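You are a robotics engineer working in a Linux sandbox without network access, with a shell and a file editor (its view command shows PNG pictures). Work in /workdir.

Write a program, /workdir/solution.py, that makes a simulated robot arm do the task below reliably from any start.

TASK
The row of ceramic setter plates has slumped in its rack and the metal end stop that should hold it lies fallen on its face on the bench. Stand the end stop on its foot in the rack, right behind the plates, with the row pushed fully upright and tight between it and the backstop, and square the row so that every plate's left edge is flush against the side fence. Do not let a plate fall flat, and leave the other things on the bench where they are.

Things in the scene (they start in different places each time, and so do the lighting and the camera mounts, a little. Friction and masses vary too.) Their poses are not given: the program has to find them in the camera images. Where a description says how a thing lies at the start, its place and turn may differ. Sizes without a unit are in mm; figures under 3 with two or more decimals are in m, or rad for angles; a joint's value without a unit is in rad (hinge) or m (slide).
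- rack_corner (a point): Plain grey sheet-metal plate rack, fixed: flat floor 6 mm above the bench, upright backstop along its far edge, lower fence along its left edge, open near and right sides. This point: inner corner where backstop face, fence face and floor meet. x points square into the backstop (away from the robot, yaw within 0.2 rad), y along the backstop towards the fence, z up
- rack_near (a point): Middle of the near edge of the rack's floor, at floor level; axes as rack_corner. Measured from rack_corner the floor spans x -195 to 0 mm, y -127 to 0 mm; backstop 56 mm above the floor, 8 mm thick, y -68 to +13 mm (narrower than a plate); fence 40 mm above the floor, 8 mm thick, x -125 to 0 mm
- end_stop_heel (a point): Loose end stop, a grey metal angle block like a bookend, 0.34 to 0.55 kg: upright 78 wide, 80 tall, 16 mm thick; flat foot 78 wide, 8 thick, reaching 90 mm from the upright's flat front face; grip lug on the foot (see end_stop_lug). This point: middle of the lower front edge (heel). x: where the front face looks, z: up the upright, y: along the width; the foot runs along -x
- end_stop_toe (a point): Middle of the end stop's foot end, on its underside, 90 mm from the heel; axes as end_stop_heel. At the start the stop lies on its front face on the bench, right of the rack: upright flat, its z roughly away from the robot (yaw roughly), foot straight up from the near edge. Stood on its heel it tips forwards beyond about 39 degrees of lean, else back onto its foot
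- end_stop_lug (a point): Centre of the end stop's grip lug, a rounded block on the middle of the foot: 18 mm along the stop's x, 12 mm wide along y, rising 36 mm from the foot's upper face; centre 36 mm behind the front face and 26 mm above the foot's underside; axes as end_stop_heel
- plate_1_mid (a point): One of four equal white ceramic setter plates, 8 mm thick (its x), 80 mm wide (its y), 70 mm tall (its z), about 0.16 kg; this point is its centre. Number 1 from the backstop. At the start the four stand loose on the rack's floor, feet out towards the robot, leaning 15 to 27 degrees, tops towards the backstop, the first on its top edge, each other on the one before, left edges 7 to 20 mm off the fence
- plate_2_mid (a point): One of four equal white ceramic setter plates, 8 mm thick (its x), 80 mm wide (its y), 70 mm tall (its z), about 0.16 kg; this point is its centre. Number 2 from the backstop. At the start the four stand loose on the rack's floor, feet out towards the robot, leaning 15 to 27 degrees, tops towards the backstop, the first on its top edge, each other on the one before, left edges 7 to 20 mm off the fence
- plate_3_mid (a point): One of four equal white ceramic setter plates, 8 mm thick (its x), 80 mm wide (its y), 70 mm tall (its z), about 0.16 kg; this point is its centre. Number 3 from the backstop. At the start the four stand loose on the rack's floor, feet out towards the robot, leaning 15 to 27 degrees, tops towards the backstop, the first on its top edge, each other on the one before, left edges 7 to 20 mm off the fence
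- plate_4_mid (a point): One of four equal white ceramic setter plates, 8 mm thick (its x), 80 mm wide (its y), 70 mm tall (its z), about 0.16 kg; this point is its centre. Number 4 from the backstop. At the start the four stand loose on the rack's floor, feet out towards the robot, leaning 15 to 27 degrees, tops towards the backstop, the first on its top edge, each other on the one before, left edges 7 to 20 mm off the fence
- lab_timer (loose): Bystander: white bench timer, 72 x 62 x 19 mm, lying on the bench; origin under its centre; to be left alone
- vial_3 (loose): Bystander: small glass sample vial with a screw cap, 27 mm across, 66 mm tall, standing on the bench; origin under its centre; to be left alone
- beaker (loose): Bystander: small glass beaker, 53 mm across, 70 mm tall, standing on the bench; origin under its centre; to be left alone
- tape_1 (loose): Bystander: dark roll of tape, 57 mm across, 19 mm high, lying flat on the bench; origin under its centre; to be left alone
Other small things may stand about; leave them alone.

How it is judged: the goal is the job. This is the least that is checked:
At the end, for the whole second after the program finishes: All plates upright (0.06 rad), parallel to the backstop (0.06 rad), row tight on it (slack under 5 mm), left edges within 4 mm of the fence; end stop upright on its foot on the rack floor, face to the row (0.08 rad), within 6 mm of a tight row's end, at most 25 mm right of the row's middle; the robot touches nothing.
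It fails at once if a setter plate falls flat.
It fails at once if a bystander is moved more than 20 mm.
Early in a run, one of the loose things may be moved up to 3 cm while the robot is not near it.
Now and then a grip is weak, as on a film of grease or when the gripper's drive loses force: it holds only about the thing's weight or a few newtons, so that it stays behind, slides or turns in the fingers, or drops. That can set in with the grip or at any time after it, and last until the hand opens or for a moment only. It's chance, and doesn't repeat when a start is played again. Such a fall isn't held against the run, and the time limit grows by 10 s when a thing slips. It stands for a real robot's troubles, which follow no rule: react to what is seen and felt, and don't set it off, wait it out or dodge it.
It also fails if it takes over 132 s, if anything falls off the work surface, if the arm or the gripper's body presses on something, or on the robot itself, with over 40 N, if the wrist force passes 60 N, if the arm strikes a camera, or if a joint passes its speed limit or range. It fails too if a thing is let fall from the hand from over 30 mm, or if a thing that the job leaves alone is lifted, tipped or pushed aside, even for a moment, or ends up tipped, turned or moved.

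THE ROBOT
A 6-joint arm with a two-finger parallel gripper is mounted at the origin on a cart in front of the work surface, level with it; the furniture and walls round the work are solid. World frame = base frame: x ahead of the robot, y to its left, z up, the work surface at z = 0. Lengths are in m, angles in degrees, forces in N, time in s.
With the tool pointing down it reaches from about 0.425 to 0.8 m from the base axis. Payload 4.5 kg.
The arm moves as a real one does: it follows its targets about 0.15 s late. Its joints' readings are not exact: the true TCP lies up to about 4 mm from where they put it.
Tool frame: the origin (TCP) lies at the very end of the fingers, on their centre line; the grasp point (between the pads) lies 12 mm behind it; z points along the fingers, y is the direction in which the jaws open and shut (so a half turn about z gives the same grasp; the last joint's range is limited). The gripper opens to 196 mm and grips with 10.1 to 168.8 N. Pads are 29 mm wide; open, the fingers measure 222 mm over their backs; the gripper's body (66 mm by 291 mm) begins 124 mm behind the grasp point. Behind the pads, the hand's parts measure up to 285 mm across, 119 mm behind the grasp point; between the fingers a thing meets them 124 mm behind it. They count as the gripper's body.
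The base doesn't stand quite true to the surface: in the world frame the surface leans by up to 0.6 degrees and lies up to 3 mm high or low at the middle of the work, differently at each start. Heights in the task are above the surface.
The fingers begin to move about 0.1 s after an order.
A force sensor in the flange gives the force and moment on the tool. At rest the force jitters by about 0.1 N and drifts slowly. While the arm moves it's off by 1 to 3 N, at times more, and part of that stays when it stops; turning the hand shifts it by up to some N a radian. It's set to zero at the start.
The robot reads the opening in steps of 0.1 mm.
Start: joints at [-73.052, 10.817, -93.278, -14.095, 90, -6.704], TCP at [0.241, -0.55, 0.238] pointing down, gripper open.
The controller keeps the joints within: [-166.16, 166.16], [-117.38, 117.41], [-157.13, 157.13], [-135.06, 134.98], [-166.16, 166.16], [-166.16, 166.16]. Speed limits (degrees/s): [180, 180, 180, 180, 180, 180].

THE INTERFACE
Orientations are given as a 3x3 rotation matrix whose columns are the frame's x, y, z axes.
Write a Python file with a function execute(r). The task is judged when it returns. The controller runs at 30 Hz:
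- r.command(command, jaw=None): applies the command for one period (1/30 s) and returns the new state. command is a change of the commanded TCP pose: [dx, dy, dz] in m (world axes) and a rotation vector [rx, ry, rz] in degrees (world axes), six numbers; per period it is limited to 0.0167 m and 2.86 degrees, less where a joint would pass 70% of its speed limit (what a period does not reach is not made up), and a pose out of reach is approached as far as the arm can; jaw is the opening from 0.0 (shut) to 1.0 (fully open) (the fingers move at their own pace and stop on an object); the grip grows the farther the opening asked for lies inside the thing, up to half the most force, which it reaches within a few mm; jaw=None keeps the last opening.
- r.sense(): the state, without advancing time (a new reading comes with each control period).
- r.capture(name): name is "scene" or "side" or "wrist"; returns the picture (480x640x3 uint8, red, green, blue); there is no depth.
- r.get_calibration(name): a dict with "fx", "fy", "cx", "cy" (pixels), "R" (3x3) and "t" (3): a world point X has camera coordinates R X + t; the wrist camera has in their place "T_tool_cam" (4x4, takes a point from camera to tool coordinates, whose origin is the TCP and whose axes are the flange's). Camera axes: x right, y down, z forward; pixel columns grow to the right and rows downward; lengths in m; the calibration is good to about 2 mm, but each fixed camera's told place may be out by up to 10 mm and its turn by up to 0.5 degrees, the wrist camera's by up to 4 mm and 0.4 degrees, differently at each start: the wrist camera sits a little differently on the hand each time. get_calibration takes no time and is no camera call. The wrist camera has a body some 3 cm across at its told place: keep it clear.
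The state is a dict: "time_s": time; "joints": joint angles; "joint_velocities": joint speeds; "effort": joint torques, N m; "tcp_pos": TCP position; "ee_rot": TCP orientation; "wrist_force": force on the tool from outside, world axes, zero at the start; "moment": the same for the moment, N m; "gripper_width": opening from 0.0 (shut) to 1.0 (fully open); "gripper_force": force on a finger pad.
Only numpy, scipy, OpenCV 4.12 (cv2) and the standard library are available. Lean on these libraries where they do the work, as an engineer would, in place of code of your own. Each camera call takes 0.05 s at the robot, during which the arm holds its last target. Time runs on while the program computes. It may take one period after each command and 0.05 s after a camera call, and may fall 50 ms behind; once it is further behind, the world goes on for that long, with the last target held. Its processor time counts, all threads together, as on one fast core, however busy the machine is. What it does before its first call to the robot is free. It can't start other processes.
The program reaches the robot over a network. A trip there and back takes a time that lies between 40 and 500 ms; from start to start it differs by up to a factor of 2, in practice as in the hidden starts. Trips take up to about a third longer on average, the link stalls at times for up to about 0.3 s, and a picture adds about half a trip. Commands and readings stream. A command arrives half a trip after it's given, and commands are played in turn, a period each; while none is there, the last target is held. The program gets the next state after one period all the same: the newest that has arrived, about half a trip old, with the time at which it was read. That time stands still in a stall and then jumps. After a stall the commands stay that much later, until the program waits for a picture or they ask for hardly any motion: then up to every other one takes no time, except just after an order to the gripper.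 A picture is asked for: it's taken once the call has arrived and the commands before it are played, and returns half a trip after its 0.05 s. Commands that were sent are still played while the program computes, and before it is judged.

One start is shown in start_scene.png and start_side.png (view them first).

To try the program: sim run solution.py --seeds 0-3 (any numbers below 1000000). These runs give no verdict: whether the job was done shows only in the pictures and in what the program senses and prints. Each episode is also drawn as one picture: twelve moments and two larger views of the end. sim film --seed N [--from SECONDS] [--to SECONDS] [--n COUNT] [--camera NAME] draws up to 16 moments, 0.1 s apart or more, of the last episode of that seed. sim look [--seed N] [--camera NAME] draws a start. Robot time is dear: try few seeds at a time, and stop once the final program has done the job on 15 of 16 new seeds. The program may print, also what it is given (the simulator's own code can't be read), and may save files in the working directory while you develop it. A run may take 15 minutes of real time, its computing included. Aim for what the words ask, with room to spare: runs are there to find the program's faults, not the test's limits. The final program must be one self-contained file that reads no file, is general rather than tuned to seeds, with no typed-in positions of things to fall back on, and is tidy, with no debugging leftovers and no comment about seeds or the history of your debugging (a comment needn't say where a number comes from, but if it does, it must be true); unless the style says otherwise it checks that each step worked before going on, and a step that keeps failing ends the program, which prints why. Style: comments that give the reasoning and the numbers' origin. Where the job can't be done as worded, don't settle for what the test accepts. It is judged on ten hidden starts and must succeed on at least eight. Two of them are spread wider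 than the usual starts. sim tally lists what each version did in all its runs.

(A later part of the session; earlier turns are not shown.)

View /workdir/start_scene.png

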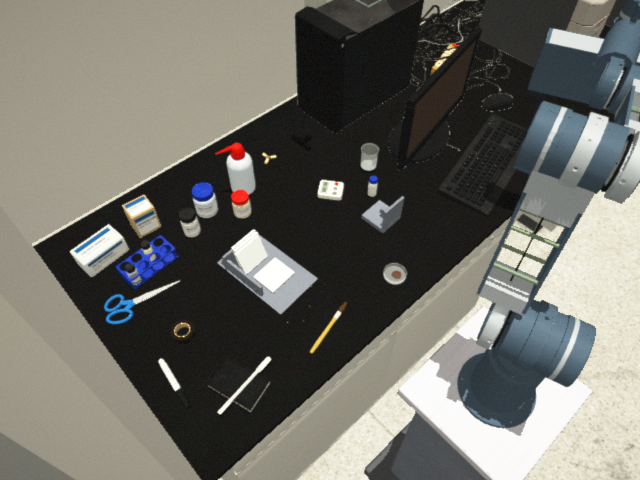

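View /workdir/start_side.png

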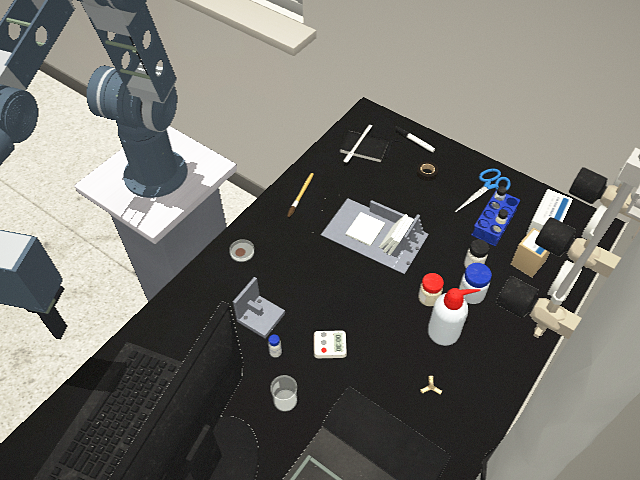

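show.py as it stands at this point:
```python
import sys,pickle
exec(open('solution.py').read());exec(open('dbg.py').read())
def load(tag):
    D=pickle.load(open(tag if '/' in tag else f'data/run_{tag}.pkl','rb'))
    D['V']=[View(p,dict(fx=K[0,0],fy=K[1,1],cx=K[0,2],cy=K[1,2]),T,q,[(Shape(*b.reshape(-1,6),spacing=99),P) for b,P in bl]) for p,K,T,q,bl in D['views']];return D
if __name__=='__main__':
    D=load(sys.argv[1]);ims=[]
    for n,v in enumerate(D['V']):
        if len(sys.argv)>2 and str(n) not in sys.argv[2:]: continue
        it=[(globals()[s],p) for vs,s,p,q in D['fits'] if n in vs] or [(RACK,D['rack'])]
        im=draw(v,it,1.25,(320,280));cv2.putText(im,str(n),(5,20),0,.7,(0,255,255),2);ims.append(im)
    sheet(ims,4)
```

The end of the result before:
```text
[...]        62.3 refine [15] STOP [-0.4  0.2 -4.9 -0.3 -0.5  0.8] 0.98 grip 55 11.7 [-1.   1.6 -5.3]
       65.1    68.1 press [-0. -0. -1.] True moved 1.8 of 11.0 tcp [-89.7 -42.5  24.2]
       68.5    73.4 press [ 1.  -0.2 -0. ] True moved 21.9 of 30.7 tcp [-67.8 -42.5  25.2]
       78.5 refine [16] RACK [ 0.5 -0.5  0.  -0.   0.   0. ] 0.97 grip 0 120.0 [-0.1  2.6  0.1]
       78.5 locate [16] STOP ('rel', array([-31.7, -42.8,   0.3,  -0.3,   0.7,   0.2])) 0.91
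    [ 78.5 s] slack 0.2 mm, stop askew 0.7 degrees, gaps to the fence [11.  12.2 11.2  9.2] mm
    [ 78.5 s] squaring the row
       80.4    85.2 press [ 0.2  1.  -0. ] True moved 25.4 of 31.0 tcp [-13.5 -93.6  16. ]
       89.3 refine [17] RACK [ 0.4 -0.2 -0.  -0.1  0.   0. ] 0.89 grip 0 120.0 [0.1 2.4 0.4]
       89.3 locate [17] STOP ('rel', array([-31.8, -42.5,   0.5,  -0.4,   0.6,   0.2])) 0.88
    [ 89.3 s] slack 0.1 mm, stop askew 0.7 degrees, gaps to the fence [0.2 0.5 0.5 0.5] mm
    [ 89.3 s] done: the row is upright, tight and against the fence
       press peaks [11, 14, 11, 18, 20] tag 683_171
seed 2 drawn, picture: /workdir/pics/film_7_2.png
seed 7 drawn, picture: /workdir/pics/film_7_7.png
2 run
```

```bash
cd /workdir; python3 show.py 683_171; cp z.png z1.png; python3 show.py 660_137 2 3 7 8 9 10 11 12; sim film --seed 7 --from 41.8 --to 44.8 --n 12 --camera wrist
```

View /workdir/z.png

View /workdir/z1.png

```text
picture: /workdir/pics/part_0_7.png
```

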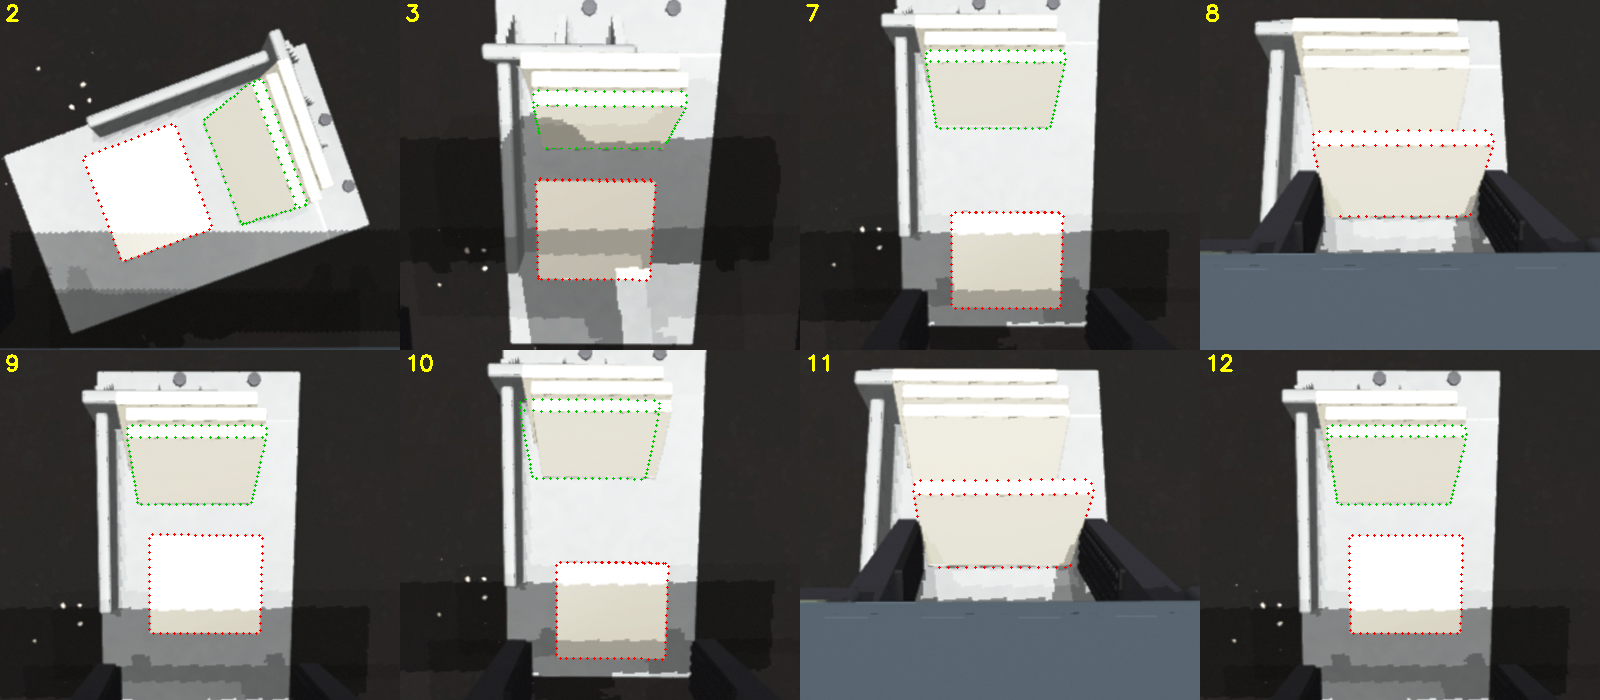

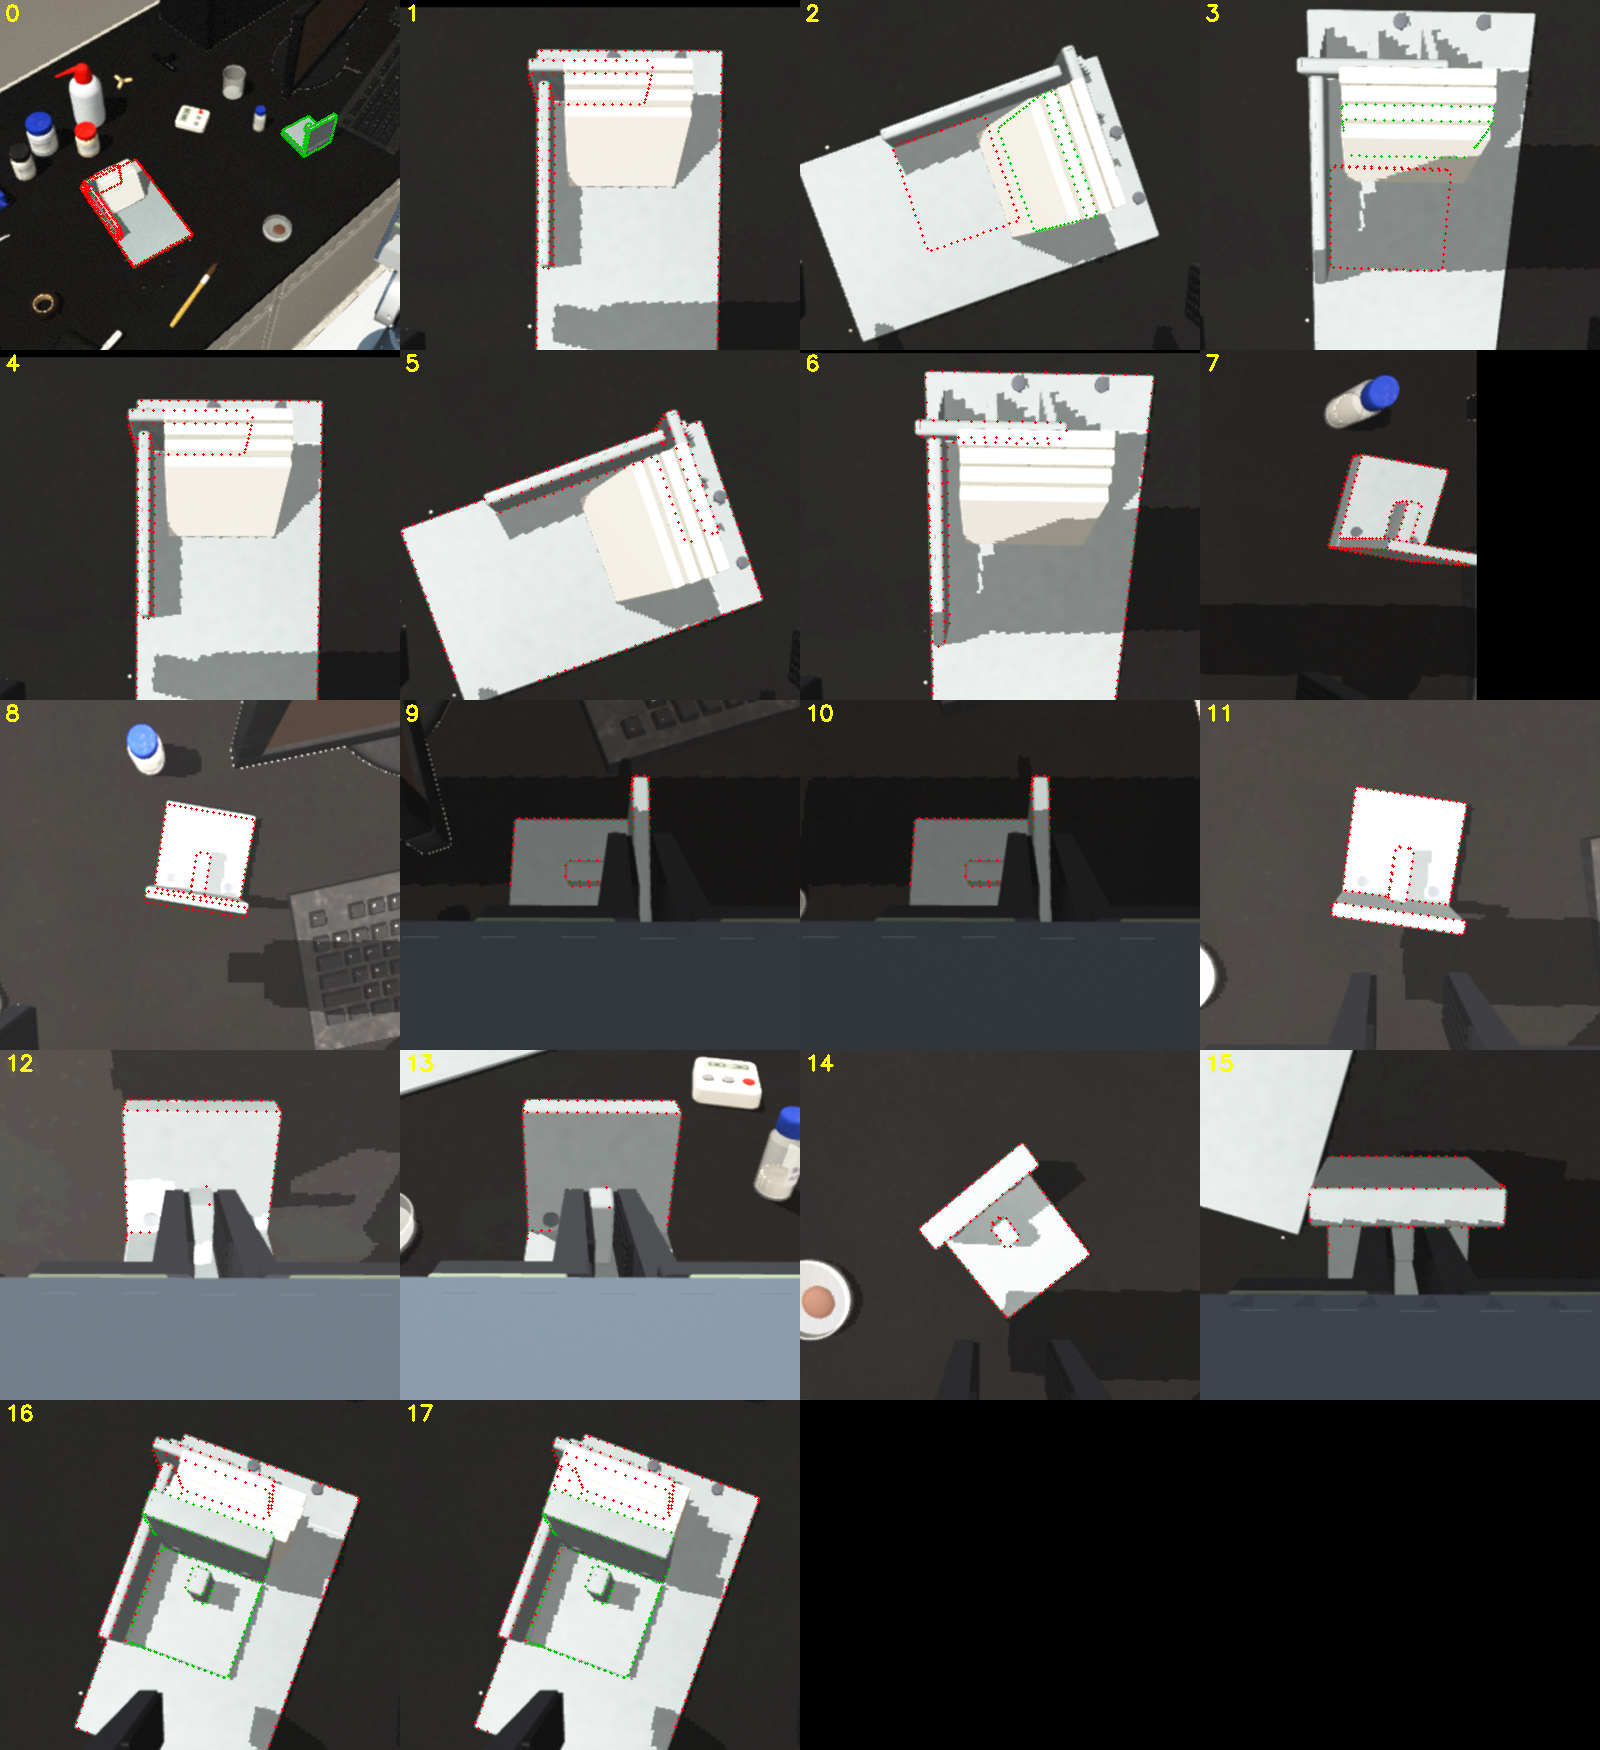

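```bash
cd /workdir; cat > t10.py <<'E'
from show import *
D=load('683_171');L=D['log'];print(six(D['rack']))
for n in (7,8,11,14):
    v=D['V'][n];p=[p for vs,s,p,q in D['fits'] if n in vs][0]
    for sz in (.1,10): p2,q=refine([v],STOP,shift(z=-4.5)@p,[10,10,sz,.3,.3,5],(6,4,3,2,2));print(n,six(p2),round(q,2))
t=np.array([s['time_s'] for _,_,s in L])
for i in np.where(np.diff(t)>.38)[0][:9]:
    print([(L[j][2]['time_s'],np.round(distance(L[i][0],forward(L[j][2]['joints'])),2).tolist()) for j in (i,i+1,i+2,i+4)])
D0=load('664_94');r=D0['rack']
for n in (1,3,10):
    p,q=refine([D0['V'][n]],PLATE,r@shift(-64,-53.3,3.5)@turn('y',27),[5,5,.5,.1,3,1],(3,2,2));r2,_=refine([D0['V'][n]],RACK,r,[1.5,1.5,.3,.05,.05,.3],(3,2),[(SLUMPED_ROW,r)]);print(n,six(inv(r)@p),q)
ims=[]
for ro,cl in D['routes'][-2:]:
    im=np.zeros((520,760,3),np.uint8)
    for x,y,z in cl[np.argsort(cl[:,2])]: cv2.circle(im,(int(340-y),int(780-x)),3,(0,int(60+z*2.5),int(z*3)),-1)
    for s,p in [(RACK,D['rack'])]+[(STOP,p) for p in (ro or [])]:
        for x,y,z in apply(p,s.points): cv2.circle(im,(int(340-y),int(780-x)),1,(255,200,200),-1)
    ims.append(im)
ims+=[cv2.resize(D['views'][n][0][:,:,::-1],(760,520)) for n in (7,8)]
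sheet(ims,2)
E
python3 t10.py
```

View /workdir/z.png

View /workdir/pics/part_0_7.png

```text
[683.98 171.71   7.24 -10.08  -0.38   0.08]
7 [ 460.33 -285.94   -2.13   -8.99   -0.02   89.84] 0.97
7 [ 460.32 -285.68   -1.67   -8.98   -0.02   89.85] 0.97
8 [ 463.81 -283.48   -2.15   -9.21   -0.03   89.78] 0.88
8 [ 463.51 -283.55    2.66   -9.17   -0.06   90.04] 0.92
11 [ 416.86 -229.21   -2.14   -7.29   -0.03   90.12] 0.88
11 [ 416.93 -229.04    1.5    -7.3     0.     90.42] 0.88
14 [ 444.73 -182.89   -2.46   40.01   -0.1    -0.13] 1.0
14 [ 444.72 -182.92    0.22   39.95   -0.08   -0.19] 0.99
[(3.3417, [62.19, 4.55]), (3.9667, [0.98, 0.08]), (4.0, [0.94, 0.08]), (4.0667, [0.87, 0.08])]
[(5.3583, [24.62, 16.05]), (5.9583, [0.68, 0.07]), (5.9917, [0.68, 0.07]), (6.075, [0.69, 0.07])]
[(7.375, [7.27, 6.58]), (7.9583, [0.78, 0.59]), (7.9917, [0.76, 0.59]), (8.05, [0.74, 0.59])]
[(10.7083, [53.77, 2.0]), (11.2917, [0.45, 0.6]), (11.325, [0.48, 0.6]), (11.3917, [0.53, 0.6])]
[(13.7583, [28.94, 0.54]), (14.4167, [0.62, 0.61]), (14.45, [0.62, 0.61]), (14.5167, [0.63, 0.6])]
[(15.5, [0.68, 0.59]), (15.9583, [0.67, 0.59]), (15.9583, [0.67, 0.59]), (16.025, [0.67, 0.59])]
[(20.1333, [5.51, 1.77]), (20.725, [0.56, 1.71]), (20.7583, [0.58, 1.7]), (20.825, [0.61, 1.7])]
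[(22.975, [14.04, 1.68]), (23.5083, [0.82, 1.67]), (23.5417, [0.8, 1.68]), (23.575, [0.79, 1.68])]
[(31.625, [9.37, 21.42]), (32.3, [0.7, 1.16]), (32.3333, [0.69, 1.16]), (32.425, [0.67, 1.16])]
1 [-63.39 -52.77   3.37   0.19   0.04  26.82] 0.95
3 [-64.23 -53.54   3.54   0.01  -0.08  27.4 ] 1.0
10 [-63.96 -52.91   3.34   0.11  -0.05  27.32] 0.948051948051948
```

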